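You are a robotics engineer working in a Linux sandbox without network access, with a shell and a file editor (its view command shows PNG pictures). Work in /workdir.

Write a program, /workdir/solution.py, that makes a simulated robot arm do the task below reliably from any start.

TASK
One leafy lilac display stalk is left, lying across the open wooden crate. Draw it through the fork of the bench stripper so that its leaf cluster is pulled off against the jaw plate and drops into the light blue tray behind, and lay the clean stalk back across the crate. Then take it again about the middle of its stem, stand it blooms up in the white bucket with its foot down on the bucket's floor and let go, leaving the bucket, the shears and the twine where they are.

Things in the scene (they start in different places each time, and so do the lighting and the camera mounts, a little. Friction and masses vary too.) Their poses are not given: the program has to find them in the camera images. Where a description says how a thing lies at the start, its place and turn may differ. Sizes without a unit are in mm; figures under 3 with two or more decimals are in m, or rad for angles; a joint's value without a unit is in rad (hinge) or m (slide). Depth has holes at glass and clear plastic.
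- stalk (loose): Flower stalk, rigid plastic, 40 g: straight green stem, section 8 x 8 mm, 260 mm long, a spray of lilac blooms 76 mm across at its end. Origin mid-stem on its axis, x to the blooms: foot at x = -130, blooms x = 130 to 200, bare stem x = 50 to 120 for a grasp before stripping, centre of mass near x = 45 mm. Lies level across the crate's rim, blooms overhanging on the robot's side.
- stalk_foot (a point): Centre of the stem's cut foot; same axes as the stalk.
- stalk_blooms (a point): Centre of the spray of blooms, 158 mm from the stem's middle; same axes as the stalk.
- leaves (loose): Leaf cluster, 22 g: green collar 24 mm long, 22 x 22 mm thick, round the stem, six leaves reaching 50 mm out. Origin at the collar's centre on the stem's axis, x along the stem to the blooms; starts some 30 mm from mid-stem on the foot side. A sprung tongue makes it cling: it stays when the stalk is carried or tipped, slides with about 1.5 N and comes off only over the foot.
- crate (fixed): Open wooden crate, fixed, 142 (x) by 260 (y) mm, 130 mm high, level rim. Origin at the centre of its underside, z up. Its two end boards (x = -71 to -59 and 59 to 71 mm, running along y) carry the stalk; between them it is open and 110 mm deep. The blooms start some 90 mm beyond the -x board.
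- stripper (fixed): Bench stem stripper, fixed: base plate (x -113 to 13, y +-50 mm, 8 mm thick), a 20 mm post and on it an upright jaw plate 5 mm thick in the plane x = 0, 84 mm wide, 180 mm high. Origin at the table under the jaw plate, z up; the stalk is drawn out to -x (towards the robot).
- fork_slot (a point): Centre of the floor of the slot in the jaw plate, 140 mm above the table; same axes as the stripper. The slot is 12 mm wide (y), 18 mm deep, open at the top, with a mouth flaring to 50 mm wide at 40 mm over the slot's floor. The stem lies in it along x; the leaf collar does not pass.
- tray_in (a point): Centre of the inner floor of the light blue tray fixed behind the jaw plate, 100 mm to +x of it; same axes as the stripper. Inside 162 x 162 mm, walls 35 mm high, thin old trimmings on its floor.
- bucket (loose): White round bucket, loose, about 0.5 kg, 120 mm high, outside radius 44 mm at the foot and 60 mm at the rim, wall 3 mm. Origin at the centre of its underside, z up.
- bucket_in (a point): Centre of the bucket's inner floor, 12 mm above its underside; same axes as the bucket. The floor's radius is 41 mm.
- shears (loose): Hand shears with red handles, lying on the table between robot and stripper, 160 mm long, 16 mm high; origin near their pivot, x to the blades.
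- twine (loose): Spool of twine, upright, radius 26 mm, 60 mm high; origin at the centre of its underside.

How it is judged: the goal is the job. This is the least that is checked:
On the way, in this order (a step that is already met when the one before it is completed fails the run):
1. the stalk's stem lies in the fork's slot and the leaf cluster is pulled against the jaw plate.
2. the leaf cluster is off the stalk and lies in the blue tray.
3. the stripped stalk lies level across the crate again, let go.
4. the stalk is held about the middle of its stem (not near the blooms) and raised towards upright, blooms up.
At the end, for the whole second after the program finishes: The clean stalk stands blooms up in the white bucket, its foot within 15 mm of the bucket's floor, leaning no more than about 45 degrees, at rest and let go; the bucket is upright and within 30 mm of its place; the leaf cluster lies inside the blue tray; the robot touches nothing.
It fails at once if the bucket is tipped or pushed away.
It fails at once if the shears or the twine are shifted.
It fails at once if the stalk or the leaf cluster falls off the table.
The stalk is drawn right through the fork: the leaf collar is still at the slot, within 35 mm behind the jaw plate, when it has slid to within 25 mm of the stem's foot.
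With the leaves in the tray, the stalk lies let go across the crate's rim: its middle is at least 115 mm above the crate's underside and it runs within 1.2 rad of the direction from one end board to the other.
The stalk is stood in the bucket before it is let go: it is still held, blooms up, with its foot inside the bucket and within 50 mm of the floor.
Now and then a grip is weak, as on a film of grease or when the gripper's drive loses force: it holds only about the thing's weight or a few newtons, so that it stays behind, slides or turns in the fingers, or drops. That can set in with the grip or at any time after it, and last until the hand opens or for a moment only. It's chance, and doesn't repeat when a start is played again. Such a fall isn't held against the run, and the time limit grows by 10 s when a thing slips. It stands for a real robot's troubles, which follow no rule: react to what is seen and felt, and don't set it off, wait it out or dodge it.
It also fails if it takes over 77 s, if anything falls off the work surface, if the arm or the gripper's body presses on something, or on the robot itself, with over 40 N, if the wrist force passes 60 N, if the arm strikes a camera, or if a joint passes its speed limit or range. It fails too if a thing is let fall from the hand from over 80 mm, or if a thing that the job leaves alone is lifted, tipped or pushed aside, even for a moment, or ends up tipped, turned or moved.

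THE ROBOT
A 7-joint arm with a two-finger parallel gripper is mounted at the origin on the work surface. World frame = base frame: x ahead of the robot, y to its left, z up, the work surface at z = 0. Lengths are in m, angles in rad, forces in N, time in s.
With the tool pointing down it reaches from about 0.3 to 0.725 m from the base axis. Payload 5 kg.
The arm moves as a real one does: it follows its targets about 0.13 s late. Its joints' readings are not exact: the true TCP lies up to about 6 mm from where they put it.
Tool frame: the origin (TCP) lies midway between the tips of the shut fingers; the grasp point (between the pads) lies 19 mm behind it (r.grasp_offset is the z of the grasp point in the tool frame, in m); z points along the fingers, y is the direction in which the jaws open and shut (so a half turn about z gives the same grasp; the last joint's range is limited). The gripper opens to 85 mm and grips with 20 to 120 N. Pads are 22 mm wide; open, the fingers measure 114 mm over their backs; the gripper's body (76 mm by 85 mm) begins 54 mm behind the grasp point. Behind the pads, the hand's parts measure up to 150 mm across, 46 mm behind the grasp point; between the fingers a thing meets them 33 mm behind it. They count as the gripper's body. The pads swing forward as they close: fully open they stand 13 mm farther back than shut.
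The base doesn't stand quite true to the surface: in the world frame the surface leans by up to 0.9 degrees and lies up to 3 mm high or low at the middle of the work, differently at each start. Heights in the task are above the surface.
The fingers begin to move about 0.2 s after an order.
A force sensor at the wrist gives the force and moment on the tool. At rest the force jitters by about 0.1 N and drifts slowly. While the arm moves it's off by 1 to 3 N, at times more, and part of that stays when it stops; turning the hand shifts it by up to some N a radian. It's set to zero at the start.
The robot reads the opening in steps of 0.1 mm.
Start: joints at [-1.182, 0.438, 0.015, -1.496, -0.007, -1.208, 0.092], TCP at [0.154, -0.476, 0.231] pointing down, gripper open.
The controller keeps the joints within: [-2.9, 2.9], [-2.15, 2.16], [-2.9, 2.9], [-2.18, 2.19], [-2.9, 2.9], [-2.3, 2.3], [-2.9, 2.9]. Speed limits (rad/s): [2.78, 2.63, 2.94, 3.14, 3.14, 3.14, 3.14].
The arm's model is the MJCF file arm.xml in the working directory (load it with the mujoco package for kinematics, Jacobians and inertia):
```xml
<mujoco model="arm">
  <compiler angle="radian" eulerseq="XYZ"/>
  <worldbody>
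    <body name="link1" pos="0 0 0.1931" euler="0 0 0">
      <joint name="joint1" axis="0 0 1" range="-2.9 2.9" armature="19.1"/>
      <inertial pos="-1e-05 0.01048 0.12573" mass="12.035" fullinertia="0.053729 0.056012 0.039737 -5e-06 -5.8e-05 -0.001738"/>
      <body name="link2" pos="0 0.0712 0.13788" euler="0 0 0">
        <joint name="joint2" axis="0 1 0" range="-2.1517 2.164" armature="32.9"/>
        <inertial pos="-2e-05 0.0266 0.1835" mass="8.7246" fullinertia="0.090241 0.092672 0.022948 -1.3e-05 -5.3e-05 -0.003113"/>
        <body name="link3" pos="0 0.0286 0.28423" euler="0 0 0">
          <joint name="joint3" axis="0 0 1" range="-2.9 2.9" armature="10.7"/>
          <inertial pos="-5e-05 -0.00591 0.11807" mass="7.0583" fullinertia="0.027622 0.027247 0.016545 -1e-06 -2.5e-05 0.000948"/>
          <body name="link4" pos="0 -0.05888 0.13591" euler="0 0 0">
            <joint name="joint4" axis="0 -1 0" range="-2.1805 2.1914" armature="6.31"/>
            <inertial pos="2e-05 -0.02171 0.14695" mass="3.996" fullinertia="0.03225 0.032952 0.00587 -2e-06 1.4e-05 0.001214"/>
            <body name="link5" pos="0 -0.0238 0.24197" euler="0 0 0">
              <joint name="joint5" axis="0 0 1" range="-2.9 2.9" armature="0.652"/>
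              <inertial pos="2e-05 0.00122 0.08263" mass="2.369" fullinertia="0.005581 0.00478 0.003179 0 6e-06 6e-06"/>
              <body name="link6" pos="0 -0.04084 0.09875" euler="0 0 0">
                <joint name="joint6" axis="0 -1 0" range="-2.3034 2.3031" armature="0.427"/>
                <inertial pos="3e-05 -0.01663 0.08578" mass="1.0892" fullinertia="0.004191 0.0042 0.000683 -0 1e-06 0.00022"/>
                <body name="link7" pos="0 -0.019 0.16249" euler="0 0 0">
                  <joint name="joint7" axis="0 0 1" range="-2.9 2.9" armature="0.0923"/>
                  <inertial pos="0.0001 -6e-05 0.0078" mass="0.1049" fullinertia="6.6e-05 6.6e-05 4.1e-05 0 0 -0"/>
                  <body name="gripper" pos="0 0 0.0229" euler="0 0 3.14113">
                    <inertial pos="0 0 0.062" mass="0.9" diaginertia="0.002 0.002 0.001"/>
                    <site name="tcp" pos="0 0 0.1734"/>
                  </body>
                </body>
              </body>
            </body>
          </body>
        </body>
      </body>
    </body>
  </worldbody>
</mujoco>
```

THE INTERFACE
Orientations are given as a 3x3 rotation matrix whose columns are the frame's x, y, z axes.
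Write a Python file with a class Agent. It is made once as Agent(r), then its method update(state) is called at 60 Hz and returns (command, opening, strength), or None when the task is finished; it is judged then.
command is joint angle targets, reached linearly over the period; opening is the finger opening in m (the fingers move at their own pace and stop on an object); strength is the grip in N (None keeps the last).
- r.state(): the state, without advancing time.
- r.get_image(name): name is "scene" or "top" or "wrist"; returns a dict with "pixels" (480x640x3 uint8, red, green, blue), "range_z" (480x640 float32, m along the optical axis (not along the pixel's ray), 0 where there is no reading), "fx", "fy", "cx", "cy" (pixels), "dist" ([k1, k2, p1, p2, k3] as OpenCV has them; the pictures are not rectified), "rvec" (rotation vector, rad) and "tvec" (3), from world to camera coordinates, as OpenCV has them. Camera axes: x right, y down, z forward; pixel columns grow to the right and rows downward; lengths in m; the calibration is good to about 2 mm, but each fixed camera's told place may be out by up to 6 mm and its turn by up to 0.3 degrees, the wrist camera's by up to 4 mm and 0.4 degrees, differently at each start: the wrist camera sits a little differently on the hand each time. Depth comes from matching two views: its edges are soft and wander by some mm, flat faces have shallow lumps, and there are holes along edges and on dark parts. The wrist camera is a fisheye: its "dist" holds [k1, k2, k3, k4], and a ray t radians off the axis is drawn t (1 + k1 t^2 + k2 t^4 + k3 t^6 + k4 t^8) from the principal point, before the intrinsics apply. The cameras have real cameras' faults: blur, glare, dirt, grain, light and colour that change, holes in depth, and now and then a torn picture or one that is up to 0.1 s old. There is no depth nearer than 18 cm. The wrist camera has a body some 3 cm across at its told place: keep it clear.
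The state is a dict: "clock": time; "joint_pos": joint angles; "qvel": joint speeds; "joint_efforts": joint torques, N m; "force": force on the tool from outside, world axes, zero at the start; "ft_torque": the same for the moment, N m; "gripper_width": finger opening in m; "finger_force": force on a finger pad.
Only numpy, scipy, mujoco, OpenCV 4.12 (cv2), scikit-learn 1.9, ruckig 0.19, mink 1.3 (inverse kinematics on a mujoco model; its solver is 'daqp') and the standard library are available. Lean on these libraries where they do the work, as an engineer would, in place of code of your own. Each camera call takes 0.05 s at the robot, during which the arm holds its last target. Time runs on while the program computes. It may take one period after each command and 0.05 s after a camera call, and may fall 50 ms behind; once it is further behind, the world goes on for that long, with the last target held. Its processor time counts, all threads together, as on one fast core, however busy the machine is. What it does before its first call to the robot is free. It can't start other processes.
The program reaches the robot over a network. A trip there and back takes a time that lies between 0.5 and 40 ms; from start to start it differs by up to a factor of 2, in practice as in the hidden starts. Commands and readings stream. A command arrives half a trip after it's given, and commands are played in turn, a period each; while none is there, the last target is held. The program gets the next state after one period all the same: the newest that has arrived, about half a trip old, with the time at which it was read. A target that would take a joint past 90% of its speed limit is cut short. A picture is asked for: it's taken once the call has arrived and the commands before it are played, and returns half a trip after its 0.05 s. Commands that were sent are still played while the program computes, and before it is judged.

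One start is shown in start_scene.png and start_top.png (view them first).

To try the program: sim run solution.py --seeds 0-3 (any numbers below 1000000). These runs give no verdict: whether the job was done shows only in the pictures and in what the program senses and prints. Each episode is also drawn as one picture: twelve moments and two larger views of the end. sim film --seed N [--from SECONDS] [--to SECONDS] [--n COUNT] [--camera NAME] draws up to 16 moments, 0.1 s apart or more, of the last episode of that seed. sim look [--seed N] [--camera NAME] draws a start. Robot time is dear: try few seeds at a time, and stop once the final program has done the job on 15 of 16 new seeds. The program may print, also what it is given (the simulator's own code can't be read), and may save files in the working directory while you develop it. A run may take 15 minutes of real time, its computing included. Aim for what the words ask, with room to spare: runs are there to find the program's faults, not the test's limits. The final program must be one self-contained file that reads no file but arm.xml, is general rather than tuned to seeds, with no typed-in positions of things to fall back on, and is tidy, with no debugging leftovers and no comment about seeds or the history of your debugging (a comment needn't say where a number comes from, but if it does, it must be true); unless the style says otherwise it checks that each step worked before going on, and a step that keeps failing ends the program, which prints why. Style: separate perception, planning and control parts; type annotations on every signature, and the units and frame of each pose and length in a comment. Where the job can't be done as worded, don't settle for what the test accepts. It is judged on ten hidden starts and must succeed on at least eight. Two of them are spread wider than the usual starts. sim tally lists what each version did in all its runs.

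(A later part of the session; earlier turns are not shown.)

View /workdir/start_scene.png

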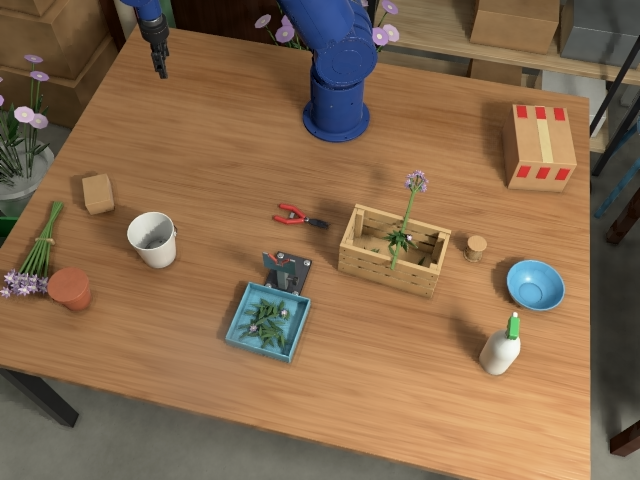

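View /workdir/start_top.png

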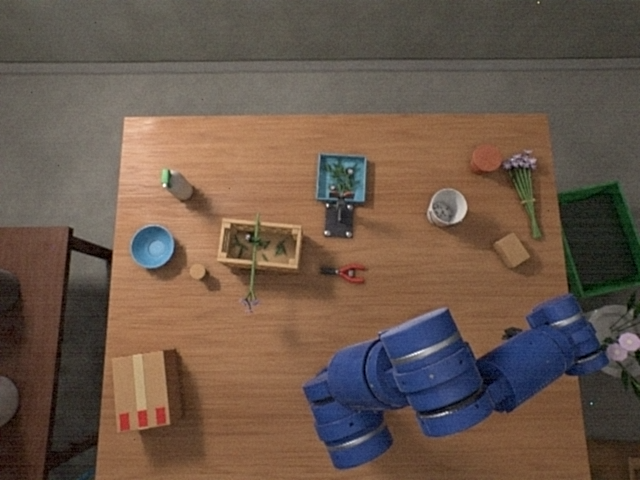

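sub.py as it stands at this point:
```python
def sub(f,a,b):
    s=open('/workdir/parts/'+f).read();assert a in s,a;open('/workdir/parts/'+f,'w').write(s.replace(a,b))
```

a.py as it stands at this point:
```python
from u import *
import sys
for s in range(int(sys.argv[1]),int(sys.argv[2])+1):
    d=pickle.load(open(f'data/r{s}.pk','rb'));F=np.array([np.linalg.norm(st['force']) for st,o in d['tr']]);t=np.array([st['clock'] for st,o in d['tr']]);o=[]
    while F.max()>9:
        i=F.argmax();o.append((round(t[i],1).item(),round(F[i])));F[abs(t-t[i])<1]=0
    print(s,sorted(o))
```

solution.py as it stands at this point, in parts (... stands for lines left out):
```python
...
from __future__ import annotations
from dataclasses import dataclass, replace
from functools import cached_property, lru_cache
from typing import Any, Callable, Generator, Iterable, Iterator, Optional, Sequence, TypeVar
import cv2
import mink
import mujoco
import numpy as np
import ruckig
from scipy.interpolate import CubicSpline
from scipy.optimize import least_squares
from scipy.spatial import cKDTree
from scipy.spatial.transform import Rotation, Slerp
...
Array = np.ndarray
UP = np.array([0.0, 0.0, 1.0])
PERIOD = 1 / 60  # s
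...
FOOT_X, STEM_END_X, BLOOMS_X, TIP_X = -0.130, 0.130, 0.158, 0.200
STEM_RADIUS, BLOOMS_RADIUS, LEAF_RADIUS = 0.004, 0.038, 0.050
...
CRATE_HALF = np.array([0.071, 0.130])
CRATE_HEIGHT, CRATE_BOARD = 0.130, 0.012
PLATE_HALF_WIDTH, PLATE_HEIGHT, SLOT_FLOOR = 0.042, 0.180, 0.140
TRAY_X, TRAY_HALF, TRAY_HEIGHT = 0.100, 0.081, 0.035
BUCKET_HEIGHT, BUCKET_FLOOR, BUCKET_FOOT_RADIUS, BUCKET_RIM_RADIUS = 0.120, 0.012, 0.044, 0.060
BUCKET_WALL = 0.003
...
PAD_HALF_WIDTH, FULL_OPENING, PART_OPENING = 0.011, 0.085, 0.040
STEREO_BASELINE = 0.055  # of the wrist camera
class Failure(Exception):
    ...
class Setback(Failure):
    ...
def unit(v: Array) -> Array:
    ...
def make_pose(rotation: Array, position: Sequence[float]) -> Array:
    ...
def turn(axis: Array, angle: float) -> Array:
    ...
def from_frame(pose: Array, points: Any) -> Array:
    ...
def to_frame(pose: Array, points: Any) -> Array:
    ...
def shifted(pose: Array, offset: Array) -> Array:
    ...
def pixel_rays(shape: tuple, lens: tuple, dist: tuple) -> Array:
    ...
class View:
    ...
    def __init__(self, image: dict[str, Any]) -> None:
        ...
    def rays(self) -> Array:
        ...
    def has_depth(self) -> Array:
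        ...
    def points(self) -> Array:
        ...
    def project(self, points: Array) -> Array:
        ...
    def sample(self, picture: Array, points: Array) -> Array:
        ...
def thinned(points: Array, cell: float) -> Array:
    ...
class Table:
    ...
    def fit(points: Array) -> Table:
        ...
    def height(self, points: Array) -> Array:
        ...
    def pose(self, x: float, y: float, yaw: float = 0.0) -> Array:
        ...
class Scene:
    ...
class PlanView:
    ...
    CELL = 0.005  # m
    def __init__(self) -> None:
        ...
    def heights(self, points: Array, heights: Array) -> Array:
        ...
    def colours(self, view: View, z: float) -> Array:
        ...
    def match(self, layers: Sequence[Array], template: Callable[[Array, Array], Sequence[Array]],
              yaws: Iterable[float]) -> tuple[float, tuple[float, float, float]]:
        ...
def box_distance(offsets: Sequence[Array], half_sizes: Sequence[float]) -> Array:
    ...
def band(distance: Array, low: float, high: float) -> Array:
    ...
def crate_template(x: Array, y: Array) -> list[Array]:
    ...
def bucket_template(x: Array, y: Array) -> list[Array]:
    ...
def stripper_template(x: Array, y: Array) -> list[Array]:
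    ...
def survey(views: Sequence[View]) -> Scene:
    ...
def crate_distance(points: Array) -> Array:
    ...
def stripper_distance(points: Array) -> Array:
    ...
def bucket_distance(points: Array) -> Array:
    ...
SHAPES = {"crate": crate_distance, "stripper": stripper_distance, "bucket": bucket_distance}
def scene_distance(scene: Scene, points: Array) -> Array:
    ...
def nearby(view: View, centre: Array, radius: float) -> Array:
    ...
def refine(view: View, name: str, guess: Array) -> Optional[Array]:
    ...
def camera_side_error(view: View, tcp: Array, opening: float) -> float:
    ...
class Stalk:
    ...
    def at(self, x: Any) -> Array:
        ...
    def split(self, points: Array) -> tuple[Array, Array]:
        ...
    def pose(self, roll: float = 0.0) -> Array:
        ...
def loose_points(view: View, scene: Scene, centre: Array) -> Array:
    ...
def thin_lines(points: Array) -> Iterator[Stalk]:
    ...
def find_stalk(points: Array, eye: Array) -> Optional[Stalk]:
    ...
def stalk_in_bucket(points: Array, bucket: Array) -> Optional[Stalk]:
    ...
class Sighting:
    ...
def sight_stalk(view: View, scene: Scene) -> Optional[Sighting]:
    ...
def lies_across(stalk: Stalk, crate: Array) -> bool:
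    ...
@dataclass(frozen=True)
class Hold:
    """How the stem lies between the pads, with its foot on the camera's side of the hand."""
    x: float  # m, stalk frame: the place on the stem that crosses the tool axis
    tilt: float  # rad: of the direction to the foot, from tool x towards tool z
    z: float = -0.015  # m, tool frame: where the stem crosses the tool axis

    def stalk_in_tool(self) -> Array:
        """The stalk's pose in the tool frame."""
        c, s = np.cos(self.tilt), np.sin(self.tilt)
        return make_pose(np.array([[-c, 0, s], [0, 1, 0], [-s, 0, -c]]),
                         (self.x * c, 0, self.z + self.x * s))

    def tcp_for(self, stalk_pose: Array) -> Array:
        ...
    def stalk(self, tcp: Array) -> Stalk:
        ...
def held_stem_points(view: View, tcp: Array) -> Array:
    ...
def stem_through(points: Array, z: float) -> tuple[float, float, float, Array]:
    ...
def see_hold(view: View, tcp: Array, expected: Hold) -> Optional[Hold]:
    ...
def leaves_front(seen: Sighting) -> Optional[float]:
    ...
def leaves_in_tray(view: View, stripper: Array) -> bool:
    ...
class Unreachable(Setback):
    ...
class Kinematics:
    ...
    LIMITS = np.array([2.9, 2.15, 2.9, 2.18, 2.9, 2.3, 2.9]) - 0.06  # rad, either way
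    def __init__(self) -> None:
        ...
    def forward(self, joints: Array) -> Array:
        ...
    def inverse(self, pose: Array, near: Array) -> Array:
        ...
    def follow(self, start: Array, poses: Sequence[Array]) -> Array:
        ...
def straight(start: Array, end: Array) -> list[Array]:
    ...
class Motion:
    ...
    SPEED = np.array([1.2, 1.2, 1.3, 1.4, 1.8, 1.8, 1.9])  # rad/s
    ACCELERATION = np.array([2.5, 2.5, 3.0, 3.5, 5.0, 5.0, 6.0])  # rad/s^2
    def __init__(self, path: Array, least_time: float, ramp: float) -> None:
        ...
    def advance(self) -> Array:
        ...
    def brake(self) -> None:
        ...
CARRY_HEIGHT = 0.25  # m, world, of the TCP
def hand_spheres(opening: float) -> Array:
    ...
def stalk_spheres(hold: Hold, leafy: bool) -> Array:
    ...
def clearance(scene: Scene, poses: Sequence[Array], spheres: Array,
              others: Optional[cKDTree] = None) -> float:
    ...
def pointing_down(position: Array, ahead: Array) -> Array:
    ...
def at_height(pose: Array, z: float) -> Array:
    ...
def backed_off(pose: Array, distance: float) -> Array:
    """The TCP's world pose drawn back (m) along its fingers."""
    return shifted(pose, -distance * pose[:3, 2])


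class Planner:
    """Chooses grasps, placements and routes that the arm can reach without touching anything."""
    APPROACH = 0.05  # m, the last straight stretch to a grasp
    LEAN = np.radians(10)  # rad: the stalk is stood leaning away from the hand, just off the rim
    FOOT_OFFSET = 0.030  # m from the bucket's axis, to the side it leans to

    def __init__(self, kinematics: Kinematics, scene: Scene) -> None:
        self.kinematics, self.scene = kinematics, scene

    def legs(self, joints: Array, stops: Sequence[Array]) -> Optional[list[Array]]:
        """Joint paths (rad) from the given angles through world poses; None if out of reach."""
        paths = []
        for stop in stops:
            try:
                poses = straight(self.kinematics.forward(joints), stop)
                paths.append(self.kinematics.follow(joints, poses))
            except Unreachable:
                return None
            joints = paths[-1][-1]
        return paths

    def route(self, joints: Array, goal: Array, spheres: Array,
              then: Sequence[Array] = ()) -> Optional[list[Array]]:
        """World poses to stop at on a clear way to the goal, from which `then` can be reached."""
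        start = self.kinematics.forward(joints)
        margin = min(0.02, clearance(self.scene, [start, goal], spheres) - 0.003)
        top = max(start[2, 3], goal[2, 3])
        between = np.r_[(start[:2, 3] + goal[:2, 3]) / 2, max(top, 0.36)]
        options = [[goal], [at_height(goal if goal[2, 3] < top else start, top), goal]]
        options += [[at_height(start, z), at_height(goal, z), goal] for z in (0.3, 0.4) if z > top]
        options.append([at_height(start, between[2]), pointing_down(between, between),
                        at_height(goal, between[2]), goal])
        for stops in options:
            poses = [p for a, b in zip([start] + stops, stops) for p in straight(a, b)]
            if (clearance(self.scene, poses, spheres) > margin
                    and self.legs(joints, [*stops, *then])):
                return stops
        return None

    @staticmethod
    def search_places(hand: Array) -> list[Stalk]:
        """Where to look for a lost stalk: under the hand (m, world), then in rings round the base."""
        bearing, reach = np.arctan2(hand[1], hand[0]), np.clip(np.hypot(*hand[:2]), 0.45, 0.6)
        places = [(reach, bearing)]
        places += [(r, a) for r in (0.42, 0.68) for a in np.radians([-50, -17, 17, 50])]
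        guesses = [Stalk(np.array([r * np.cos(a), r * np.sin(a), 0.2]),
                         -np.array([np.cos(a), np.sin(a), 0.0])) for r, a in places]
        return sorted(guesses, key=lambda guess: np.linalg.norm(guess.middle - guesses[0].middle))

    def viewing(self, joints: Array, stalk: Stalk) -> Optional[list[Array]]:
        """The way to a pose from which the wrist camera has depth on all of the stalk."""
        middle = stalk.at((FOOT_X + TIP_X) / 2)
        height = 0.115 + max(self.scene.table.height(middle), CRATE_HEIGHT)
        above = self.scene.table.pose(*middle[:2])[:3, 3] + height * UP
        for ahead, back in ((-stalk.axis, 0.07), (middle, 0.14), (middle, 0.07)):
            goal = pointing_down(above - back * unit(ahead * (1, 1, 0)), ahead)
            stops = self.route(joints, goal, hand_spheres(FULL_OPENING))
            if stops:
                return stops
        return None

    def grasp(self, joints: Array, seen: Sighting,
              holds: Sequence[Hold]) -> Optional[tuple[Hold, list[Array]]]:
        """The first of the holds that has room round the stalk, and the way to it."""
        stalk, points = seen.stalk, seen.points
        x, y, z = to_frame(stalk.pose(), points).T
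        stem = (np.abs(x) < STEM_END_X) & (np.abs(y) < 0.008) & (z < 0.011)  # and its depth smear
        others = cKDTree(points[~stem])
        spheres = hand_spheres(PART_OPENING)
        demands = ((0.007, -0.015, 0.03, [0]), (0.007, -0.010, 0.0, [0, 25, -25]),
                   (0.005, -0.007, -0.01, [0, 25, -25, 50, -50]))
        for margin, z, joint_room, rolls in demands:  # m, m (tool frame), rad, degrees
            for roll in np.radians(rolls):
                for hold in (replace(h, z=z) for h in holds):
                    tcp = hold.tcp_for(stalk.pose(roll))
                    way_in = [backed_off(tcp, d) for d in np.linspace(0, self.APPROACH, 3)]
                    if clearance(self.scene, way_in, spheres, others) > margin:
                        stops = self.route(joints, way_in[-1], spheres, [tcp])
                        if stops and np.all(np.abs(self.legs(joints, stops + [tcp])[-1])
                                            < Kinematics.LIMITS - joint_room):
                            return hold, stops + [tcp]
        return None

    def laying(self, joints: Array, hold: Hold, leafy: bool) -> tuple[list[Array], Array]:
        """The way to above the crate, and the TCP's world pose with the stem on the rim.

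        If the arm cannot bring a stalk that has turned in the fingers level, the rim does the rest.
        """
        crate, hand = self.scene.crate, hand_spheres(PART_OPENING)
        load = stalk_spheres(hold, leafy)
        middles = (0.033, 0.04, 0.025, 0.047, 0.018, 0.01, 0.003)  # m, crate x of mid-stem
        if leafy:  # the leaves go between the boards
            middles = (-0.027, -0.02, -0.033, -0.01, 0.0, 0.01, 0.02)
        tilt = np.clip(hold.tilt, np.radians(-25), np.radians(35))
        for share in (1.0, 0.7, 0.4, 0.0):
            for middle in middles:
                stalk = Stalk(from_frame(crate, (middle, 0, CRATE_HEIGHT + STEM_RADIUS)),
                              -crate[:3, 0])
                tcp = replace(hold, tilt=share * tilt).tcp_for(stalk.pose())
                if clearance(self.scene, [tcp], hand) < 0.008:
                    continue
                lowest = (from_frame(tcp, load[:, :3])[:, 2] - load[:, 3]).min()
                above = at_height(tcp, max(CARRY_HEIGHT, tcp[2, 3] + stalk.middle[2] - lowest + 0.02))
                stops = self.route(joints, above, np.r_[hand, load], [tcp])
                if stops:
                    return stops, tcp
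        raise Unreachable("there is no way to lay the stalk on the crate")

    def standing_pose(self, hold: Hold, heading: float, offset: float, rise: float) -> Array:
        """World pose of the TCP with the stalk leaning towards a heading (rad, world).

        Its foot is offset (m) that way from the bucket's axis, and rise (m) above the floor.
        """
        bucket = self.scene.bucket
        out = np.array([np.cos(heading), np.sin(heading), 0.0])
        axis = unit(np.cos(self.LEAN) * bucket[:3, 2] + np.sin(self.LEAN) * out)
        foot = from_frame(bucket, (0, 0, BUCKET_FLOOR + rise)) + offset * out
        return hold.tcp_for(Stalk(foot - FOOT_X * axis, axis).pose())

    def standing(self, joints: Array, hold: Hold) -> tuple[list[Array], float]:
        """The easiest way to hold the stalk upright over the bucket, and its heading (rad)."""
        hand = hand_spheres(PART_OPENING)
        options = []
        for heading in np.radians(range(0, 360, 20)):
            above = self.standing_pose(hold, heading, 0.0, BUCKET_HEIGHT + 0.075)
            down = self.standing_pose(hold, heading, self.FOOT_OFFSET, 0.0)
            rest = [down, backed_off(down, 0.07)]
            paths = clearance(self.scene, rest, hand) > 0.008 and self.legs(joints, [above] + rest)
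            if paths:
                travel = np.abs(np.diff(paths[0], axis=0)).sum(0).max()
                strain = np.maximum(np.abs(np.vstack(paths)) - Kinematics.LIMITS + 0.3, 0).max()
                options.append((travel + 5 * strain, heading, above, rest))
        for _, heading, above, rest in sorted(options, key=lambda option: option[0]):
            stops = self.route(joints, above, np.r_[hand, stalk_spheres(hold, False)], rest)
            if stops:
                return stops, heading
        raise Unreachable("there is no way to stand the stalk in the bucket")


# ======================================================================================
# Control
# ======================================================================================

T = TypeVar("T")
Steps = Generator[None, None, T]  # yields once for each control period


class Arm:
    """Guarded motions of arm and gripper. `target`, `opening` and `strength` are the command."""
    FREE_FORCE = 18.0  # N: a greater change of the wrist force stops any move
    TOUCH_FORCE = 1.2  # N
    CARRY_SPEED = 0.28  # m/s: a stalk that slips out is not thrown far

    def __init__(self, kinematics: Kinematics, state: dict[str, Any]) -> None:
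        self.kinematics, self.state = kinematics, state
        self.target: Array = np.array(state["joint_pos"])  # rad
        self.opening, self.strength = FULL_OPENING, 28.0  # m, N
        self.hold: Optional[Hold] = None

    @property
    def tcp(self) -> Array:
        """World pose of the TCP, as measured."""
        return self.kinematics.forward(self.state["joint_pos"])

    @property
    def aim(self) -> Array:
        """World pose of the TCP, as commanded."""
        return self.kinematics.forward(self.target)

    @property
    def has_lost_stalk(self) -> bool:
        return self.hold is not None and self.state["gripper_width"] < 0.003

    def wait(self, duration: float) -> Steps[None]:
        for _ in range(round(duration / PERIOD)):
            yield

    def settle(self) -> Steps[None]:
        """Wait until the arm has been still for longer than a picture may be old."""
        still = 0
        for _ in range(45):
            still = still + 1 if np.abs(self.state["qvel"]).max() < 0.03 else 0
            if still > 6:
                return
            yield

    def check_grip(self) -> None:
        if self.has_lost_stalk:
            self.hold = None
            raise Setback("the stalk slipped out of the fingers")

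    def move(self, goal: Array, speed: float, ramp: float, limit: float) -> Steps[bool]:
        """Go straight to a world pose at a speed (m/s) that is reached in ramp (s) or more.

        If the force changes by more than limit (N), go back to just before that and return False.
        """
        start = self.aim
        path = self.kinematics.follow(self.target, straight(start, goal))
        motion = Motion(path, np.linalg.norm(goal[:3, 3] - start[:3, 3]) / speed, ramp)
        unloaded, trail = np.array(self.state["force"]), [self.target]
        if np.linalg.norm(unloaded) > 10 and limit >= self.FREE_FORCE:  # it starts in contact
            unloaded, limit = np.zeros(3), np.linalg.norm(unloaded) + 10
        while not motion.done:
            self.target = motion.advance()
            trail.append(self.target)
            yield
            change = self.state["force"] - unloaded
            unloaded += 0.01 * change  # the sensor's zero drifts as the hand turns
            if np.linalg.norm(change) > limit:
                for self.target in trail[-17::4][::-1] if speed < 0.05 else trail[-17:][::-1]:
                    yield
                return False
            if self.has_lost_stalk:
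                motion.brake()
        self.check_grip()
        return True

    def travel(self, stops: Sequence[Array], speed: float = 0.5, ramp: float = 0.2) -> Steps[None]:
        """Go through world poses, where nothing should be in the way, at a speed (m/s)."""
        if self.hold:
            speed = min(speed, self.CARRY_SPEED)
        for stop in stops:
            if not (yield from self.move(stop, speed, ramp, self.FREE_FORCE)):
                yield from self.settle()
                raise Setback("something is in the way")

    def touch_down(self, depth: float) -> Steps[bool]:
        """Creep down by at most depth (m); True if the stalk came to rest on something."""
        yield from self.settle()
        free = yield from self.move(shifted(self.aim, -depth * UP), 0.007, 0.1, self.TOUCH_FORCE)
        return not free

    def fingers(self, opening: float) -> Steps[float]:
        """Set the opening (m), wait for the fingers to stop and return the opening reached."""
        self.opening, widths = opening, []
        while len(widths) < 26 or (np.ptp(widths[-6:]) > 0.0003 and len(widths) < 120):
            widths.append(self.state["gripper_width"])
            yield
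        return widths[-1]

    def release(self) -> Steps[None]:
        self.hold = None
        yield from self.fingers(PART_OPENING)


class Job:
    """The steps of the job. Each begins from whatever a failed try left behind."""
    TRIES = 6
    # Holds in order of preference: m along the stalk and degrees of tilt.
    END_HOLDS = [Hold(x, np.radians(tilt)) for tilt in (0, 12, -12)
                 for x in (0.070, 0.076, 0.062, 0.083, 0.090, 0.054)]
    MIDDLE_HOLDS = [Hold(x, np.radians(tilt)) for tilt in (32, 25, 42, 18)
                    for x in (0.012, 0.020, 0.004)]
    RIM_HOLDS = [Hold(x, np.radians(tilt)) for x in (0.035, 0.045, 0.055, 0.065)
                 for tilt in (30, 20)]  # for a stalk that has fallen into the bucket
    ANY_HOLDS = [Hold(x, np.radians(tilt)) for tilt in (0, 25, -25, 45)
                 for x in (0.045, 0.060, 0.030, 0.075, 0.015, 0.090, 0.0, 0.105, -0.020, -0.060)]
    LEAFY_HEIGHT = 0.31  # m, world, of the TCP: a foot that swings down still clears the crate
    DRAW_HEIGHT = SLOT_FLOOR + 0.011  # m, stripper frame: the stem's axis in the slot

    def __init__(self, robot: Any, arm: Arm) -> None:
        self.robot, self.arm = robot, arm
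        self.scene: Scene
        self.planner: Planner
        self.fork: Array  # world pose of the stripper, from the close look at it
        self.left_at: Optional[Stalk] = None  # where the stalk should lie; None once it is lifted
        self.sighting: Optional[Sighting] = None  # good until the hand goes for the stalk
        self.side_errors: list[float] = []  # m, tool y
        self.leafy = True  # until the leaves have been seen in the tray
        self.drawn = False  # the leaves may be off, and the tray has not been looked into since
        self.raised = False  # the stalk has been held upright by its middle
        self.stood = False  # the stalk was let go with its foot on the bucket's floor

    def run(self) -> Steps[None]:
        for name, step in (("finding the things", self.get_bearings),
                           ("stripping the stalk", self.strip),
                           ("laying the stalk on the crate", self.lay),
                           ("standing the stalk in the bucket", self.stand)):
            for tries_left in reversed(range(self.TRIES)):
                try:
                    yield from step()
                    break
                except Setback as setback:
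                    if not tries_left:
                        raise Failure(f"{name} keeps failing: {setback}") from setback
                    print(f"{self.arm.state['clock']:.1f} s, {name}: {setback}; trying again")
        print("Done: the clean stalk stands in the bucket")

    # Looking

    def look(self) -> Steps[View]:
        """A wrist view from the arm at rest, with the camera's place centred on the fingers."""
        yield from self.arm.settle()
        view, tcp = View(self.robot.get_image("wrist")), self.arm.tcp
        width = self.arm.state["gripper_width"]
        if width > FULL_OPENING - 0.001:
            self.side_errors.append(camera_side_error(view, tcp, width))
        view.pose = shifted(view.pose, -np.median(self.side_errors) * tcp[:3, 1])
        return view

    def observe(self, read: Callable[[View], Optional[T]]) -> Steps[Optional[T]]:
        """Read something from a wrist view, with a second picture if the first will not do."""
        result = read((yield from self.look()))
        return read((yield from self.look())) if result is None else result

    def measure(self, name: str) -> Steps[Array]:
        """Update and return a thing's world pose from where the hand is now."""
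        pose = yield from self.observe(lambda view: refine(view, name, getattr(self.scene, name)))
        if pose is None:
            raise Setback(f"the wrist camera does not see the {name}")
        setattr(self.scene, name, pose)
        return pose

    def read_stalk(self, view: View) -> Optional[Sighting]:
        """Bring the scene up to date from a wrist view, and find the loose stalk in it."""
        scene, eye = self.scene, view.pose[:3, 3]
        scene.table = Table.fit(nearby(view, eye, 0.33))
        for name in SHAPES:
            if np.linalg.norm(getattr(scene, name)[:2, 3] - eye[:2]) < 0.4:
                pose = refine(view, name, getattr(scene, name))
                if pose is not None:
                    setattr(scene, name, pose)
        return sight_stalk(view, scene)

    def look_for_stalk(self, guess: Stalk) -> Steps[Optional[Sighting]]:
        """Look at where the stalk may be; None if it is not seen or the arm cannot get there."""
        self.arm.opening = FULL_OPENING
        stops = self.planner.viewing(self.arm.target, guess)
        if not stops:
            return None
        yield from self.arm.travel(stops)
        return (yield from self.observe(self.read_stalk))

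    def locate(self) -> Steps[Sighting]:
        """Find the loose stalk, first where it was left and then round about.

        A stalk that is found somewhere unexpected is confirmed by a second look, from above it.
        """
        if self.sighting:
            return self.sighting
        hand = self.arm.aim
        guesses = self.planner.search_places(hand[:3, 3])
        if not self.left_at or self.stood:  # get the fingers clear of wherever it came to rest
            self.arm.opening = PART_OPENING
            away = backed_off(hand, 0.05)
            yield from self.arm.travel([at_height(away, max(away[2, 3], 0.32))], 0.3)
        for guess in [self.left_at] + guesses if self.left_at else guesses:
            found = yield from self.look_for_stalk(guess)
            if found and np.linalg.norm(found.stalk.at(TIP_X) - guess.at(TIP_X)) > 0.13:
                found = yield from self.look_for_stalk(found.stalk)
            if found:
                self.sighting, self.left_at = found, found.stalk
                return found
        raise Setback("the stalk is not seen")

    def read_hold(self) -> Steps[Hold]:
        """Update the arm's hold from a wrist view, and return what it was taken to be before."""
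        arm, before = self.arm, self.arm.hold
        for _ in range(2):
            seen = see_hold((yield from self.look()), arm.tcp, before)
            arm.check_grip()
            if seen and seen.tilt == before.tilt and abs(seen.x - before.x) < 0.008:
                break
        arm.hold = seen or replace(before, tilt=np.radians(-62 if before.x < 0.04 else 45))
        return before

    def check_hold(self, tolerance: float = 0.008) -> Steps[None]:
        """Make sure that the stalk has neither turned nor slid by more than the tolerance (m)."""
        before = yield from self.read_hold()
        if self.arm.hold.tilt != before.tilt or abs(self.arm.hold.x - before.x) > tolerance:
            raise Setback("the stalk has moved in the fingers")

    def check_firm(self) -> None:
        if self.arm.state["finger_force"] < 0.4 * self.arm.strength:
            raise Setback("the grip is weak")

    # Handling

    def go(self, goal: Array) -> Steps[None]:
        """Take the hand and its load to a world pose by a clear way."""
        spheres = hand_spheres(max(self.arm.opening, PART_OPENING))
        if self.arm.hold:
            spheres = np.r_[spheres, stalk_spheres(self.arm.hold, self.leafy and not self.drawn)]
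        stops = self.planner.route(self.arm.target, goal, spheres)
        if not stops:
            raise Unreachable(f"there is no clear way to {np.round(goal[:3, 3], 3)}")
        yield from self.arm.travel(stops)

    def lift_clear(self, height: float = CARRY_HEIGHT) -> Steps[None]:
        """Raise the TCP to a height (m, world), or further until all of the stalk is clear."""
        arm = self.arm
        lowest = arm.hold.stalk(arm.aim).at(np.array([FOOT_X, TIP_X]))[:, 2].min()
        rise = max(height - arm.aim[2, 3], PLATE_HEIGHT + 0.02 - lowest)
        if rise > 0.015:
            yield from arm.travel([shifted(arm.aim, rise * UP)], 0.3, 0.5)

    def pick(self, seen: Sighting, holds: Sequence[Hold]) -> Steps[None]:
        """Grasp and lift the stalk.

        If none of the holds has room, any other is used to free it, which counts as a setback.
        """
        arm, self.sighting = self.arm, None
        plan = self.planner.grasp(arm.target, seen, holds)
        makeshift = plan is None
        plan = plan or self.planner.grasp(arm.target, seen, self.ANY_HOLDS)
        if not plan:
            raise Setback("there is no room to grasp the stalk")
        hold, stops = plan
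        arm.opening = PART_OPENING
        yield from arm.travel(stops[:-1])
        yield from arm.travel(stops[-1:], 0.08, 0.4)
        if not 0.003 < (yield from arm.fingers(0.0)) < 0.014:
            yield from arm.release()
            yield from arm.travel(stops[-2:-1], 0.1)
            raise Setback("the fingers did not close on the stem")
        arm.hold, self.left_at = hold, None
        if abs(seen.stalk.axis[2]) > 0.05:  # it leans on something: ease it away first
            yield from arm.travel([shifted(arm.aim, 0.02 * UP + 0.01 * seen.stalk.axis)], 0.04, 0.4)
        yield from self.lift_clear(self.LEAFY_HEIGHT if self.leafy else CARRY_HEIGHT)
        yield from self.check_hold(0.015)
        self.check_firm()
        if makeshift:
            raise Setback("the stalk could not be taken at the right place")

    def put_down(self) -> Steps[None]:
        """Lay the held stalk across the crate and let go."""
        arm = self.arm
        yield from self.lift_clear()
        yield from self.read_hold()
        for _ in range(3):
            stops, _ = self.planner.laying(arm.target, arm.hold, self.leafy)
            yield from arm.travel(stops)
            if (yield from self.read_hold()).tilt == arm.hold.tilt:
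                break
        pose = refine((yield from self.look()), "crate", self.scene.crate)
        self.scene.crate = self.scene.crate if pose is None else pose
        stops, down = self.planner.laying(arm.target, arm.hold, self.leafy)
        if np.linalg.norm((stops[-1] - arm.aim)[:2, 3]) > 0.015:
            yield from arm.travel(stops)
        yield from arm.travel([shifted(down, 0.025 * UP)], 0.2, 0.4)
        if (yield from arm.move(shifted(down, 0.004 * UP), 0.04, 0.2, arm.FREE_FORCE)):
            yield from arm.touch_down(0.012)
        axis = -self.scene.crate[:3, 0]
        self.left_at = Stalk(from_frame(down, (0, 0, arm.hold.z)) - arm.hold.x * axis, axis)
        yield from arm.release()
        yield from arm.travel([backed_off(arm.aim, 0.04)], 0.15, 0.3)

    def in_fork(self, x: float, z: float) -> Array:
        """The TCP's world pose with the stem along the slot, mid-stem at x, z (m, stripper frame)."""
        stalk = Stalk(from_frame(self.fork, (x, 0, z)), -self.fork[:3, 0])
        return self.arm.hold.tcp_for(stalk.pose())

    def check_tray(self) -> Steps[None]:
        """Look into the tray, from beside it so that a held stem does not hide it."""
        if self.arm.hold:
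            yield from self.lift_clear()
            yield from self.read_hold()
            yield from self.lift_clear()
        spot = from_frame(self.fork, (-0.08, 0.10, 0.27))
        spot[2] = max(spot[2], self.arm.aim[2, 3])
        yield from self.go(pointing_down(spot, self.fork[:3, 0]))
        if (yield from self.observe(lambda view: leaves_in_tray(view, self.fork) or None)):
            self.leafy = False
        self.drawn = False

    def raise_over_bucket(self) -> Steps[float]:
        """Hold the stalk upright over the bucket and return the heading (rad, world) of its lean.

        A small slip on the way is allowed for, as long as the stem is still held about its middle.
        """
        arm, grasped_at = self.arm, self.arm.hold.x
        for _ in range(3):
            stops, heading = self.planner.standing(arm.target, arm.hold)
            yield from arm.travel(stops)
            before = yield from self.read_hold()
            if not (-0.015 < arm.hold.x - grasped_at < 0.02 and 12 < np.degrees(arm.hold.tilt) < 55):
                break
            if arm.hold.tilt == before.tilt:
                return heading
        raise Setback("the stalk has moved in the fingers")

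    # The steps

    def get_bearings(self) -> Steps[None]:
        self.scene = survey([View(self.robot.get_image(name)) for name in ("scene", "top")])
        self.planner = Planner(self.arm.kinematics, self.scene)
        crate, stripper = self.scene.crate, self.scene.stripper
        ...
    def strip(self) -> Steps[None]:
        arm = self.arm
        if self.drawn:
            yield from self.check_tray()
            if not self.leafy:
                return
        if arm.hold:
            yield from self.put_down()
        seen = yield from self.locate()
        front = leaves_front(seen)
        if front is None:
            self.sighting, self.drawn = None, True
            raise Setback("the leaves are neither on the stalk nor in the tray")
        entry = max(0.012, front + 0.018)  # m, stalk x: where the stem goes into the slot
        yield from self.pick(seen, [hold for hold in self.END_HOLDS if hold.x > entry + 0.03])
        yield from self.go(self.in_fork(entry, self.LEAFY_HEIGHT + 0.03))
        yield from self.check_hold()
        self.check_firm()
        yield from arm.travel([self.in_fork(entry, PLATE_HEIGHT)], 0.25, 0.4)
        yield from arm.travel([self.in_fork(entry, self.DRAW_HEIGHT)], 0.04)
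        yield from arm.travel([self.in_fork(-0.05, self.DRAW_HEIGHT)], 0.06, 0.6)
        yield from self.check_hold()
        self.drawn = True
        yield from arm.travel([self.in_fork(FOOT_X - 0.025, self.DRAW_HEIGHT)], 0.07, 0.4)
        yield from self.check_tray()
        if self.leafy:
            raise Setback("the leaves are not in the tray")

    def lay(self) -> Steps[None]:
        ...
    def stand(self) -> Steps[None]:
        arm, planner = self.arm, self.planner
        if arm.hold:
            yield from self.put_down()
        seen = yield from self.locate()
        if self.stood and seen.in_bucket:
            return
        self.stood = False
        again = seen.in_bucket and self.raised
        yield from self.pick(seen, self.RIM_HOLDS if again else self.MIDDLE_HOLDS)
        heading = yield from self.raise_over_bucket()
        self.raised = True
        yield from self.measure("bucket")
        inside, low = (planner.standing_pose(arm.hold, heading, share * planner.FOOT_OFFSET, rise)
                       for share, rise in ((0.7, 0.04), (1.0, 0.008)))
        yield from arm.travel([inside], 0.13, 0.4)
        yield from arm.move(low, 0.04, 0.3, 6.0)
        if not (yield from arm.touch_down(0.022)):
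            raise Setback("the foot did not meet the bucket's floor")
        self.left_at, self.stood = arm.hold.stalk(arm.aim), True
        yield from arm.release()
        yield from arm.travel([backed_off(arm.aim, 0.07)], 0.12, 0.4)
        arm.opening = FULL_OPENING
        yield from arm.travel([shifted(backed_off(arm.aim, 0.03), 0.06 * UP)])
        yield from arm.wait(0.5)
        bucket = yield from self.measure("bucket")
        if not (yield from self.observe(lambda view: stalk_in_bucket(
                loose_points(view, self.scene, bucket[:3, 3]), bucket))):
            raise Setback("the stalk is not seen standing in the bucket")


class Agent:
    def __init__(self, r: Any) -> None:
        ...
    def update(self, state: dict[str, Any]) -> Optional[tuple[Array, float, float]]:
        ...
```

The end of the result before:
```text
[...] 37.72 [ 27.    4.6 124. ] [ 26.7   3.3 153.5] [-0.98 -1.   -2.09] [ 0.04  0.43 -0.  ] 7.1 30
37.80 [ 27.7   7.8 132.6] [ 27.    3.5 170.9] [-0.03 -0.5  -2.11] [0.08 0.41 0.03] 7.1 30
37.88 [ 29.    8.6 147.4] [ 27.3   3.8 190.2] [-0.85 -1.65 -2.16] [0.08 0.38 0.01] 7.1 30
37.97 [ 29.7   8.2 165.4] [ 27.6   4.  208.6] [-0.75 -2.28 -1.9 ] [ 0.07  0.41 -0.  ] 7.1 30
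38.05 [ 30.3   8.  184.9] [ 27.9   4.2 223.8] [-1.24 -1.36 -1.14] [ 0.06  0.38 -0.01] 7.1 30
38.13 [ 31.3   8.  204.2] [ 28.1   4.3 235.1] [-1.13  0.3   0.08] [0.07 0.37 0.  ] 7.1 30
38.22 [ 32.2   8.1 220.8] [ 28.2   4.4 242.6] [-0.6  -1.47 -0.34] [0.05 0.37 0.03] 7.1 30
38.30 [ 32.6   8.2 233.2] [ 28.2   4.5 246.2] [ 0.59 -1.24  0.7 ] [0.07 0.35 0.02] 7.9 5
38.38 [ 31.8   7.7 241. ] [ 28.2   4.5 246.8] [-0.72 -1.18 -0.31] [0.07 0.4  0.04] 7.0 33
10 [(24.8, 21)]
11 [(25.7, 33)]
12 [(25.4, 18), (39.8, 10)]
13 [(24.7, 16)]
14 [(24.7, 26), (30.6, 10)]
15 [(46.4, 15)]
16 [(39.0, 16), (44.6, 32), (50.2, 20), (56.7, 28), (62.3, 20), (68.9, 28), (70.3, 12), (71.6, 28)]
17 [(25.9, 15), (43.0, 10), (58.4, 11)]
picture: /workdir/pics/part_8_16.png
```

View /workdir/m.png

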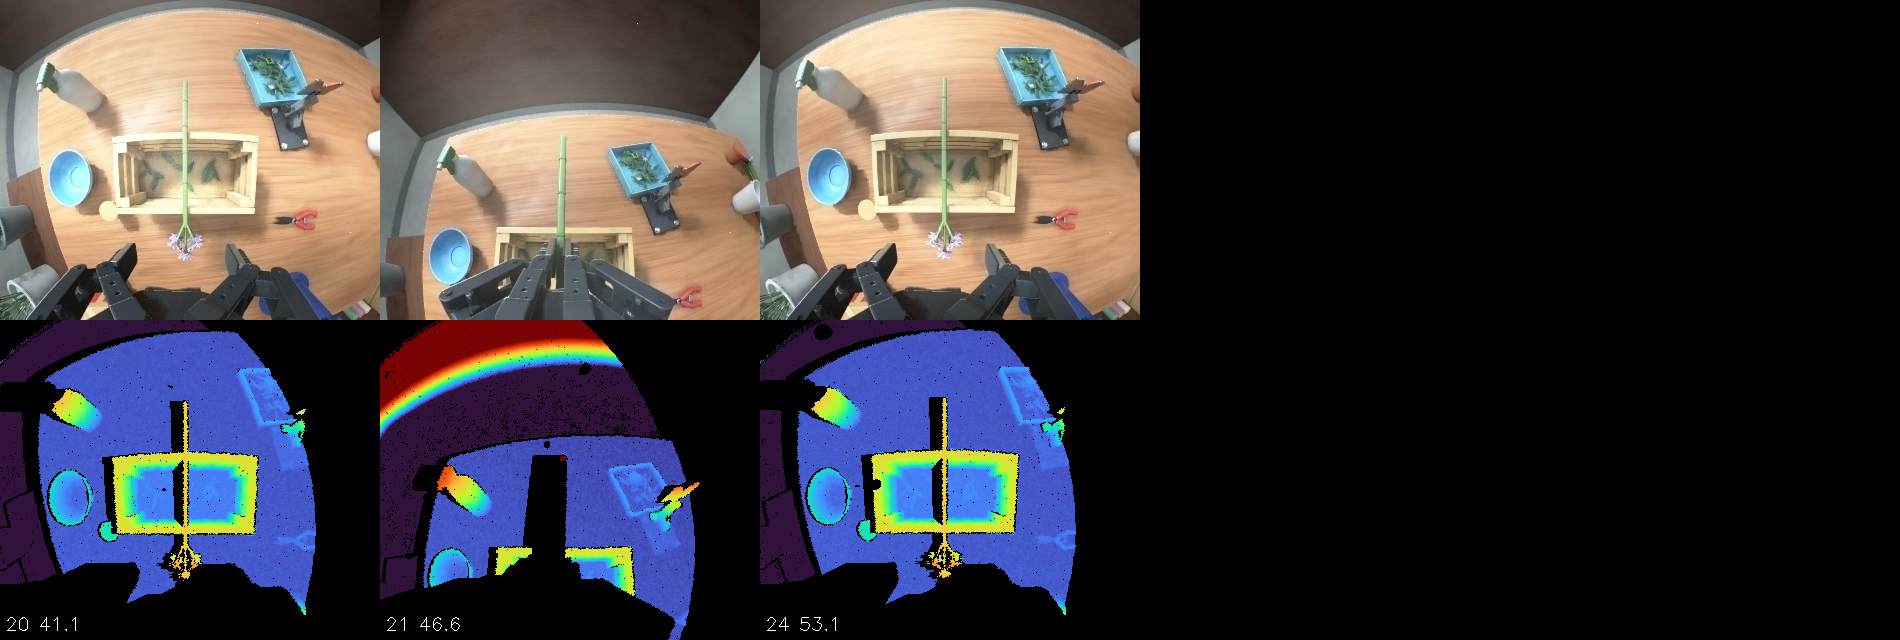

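```bash
cd /workdir; python3 - <<'E'
from sub import sub
sub('g_ctl.py','''            if np.linalg.norm(change) > limit:
''','''            helping = max(0.0, change @ unit(way + 1e-9))  # going on relieves this part
            if np.linalg.norm(change) - 1.5 * helping > limit:
''')
sub('g_ctl.py','''        motion = Motion(path, np.linalg.norm(goal[:3, 3] - start[:3, 3]) / speed, ramp)
''','''        way = goal[:3, 3] - start[:3, 3]
        motion = Motion(path, np.linalg.norm(way) / speed, ramp)
''')
sub('g_ctl.py','If the force changes by more than limit (N), go back to just before that and return False.','If a force of more than limit (N) resists, go back to just before that and return False.')
sub('g_ctl.py','''        if (yield from arm.move(shifted(down, 0.004 * UP), 0.04, 0.2, arm.FREE_FORCE)):
            yield from arm.touch_down(0.012)
''','''        yield from arm.move(shifted(down, 0.002 * UP), 0.035, 0.3, arm.FREE_FORCE)
''')
s=open('parts/g_ctl.py').read()
a=s.index('    def read_hold');b=s.index('    def check_firm')
s=s[:a]+'''    def read_hold(self) -> Steps[bool]:
        """Update the arm's hold from a wrist view; True if the stalk has not moved in the hand."""
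        arm, before = self.arm, self.arm.hold
        for _ in range(2):
            seen = see_hold((yield from self.look()), arm.tcp, before)
            arm.check_grip()
            if seen and seen.is_near(before, 0.008, 0.0):
                arm.hold = seen
                return True
        # A stem that is held but out of sight has swung round until its heavy end hangs down.
        arm.hold = seen or replace(before, tilt=np.radians(-62 if before.x < 0.04 else 60))
        return False

    def check_hold(self) -> Steps[None]:
        """Make sure that the stalk sits still in the hand, much as it was grasped."""
        for _ in range(2):
            still = yield from self.read_hold()
            if not self.arm.hold.is_near(self.grasped, 0.02, np.radians(11.5)):
                break
            if still:
                return
        raise Setback("the stalk has moved in the fingers")

'''+s[b:]
a=s.index('    def raise_over_bucket');b=s.index('    # The steps')
s=s[:a]+s[b:]
open('parts/g_ctl.py','w').write(s)
sub('g_ctl.py','''        heading = yield from self.raise_over_bucket()
        self.raised = True
''','''        for _ in range(2):  # a second time to make up for a small slip on the way
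            hold = arm.hold
            stops, heading = planner.standing(arm.target, hold)
            yield from arm.travel(stops)
            yield from self.check_hold()
            if arm.hold.tilt == hold.tilt:
                break
        self.raised = True
''')
sub('g_ctl.py','self.check_hold(0.015)','self.check_hold()')
sub('g_ctl.py','arm.hold, self.left_at = hold, None','arm.hold, self.grasped, self.left_at = hold, hold, None')
sub('g_ctl.py','''        self.left_at: Opt''','''        self.grasped: Hold  # as it was when the fingers closed
        self.left_at: Opt''')
sub('g_ctl.py','if (yield from self.read_hold()).tilt == arm.hold.tilt:','if (yield from self.read_hold()):')
sub('d_stalk.py','''    def stalk_in_tool(''','''    def is_near(self, other: Hold, slide: float, angle: float) -> bool:
        """Whether the holds differ by at most a slide (m) along the stem and an angle (rad)."""
        return bool(abs(self.x - other.x) <= slide and abs(self.z - other.z) <= slide / 2
                    and abs(self.tilt - other.tilt) <= angle)

    def stalk_in_tool(''')
E
cat parts/[a-g]_*.py > solution.py; cat > st.py <<'E'
from solution import *
import time,collections
np.set_printoptions(precision=2,suppress=True,linewidth=160)
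k=Kinematics();R=np.random.default_rng(1);U=R.uniform;tb=Table(np.zeros(3));TT=[];C=collections.Counter()
for it in range(150):
    sg=R.choice([-1,1]);c=(U(.43,.65),sg*U(.22,.44),U(-.5,.5));s=(U(.54,.73),U(-.1,.16),U(-.35,.35));b=(U(.44,.68),-sg*U(.2,.42))
    if abs(c[1]-s[1])<.24 or abs(b[1]-s[1])<.18: continue
    sc=Scene(tb,tb.pose(*c),tb.pose(*s),tb.pose(*b),cKDTree([[5,5,5.]]));pl=Planner(k,sc)
    q=np.array([-1.182,.438,.015,-1.496,-.007,-1.208,.092]);T=0;worst=0
    def mv(stops,v=.3):
        global q,T
        for g in stops:
            A=k.forward(q);p=k.follow(q,straight(A,g));m=Motion(p,np.linalg.norm((A-g)[:3,3])/v,.2)
            while not m.done: m.advance();T+=1/60
            q=p[-1]
    try:
        S=sc.stripper;H=hand_spheres(.085);far=np.array([[5,5,5.]])
        ph='look';mv(pl.route(q,pointing_down(from_frame(S,(-.1,0,.265)),S[:3,0]),H))
        st=Stalk(from_frame(sc.crate,(-.03,0,.134)),-sc.crate[:3,0]);ph='view';mv(pl.viewing(q,st))
        ph='grasp';h,stops=pl.grasp(q,Sighting(st,far),Job.END_HOLDS);mv(stops);ph='lift';mv([at_height(k.forward(q),.31)])
        if it%2: h=replace(h,tilt=h.tilt+.19)
        F=lambda x,z:h.tcp_for(Stalk(from_frame(S,(x,0,z)),-S[:3,0]).pose())
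        ph='fork';mv(pl.route(q,F(.012,.34),np.r_[H,stalk_spheres(h,True)]));ph='draw%d'%(it%2);mv([F(.012,.151),F(-.05,.151),F(-.155,.151)],.07);mv([at_height(k.forward(q),.25)])
        ph='tray';mv(pl.route(q,pointing_down(from_frame(S,(-.08,.1,.27)),S[:3,0]),np.r_[H,stalk_spheres(h,False)]))
        ph='lay';stops,dn=pl.laying(q,h,False);mv(stops+[dn,backed_off(dn,.04)]);st=h.stalk(dn);ph='view2';mv(pl.viewing(q,st))
        ph='grasp2';h,stops=pl.grasp(q,Sighting(st,far),Job.MIDDLE_HOLDS);mv(stops);ph='lift2';mv([at_height(k.forward(q),.25)]);C[round(np.degrees(h.tilt)),h.x,h.z]+=1
        ph='stand';stops,hd=pl.standing(q,h);mv(stops+[pl.standing_pose(h,hd,.03,0)]);ph='ret';mv([backed_off(k.forward(q),.07)]);mv([shifted(backed_off(k.forward(q),.03),.06*UP)]);TT.append(T)
    except Exception as e: print(ph,np.array(c),np.array(s),np.array(b),repr(e)[:60])
print(len(TT),np.percentile(TT,[0,50,90,100]),C)
E
python3 st.py
```

```text
lay [0.63 0.43 0.09] [ 0.64 -0.09 -0.28] [ 0.57 -0.39] Unreachable('there is no way to lay the stalk on the crate')
stand [0.45 0.33 0.29] [ 0.73  0.02 -0.14] [ 0.58 -0.28] Unreachable('there is no way to stand the stalk in the bucke
lift [ 0.64 -0.38  0.37] [0.59 0.07 0.3 ] [0.45 0.38] Unreachable('the arm cannot reach [ 0.55 -0.41  0.31] as nee
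lay [ 0.64 -0.42 -0.35] [ 0.72 -0.03  0.27] [0.66 0.21] Unreachable('there is no way to lay the stalk on the crate')
lay [ 0.64  0.4  -0.04] [ 0.59  0.15 -0.07] [ 0.49 -0.29] Unreachable('there is no way to lay the stalk on the crate')
stand [0.43 0.32 0.09] [ 0.71  0.03 -0.3 ] [ 0.66 -0.41] Unreachable('there is no way to stand the stalk in the bucke
lift [ 0.65 -0.42  0.03] [ 0.55  0.06 -0.17] [0.49 0.41] Unreachable('the arm cannot reach [ 0.55 -0.42  0.31] as nee
101 [24.8  27.47 30.08 36.55] Counter({(32, 0.012, -0.015): 97, (25, 0.012, -0.015): 4, (32, 0.004, -0.015): 2})
```

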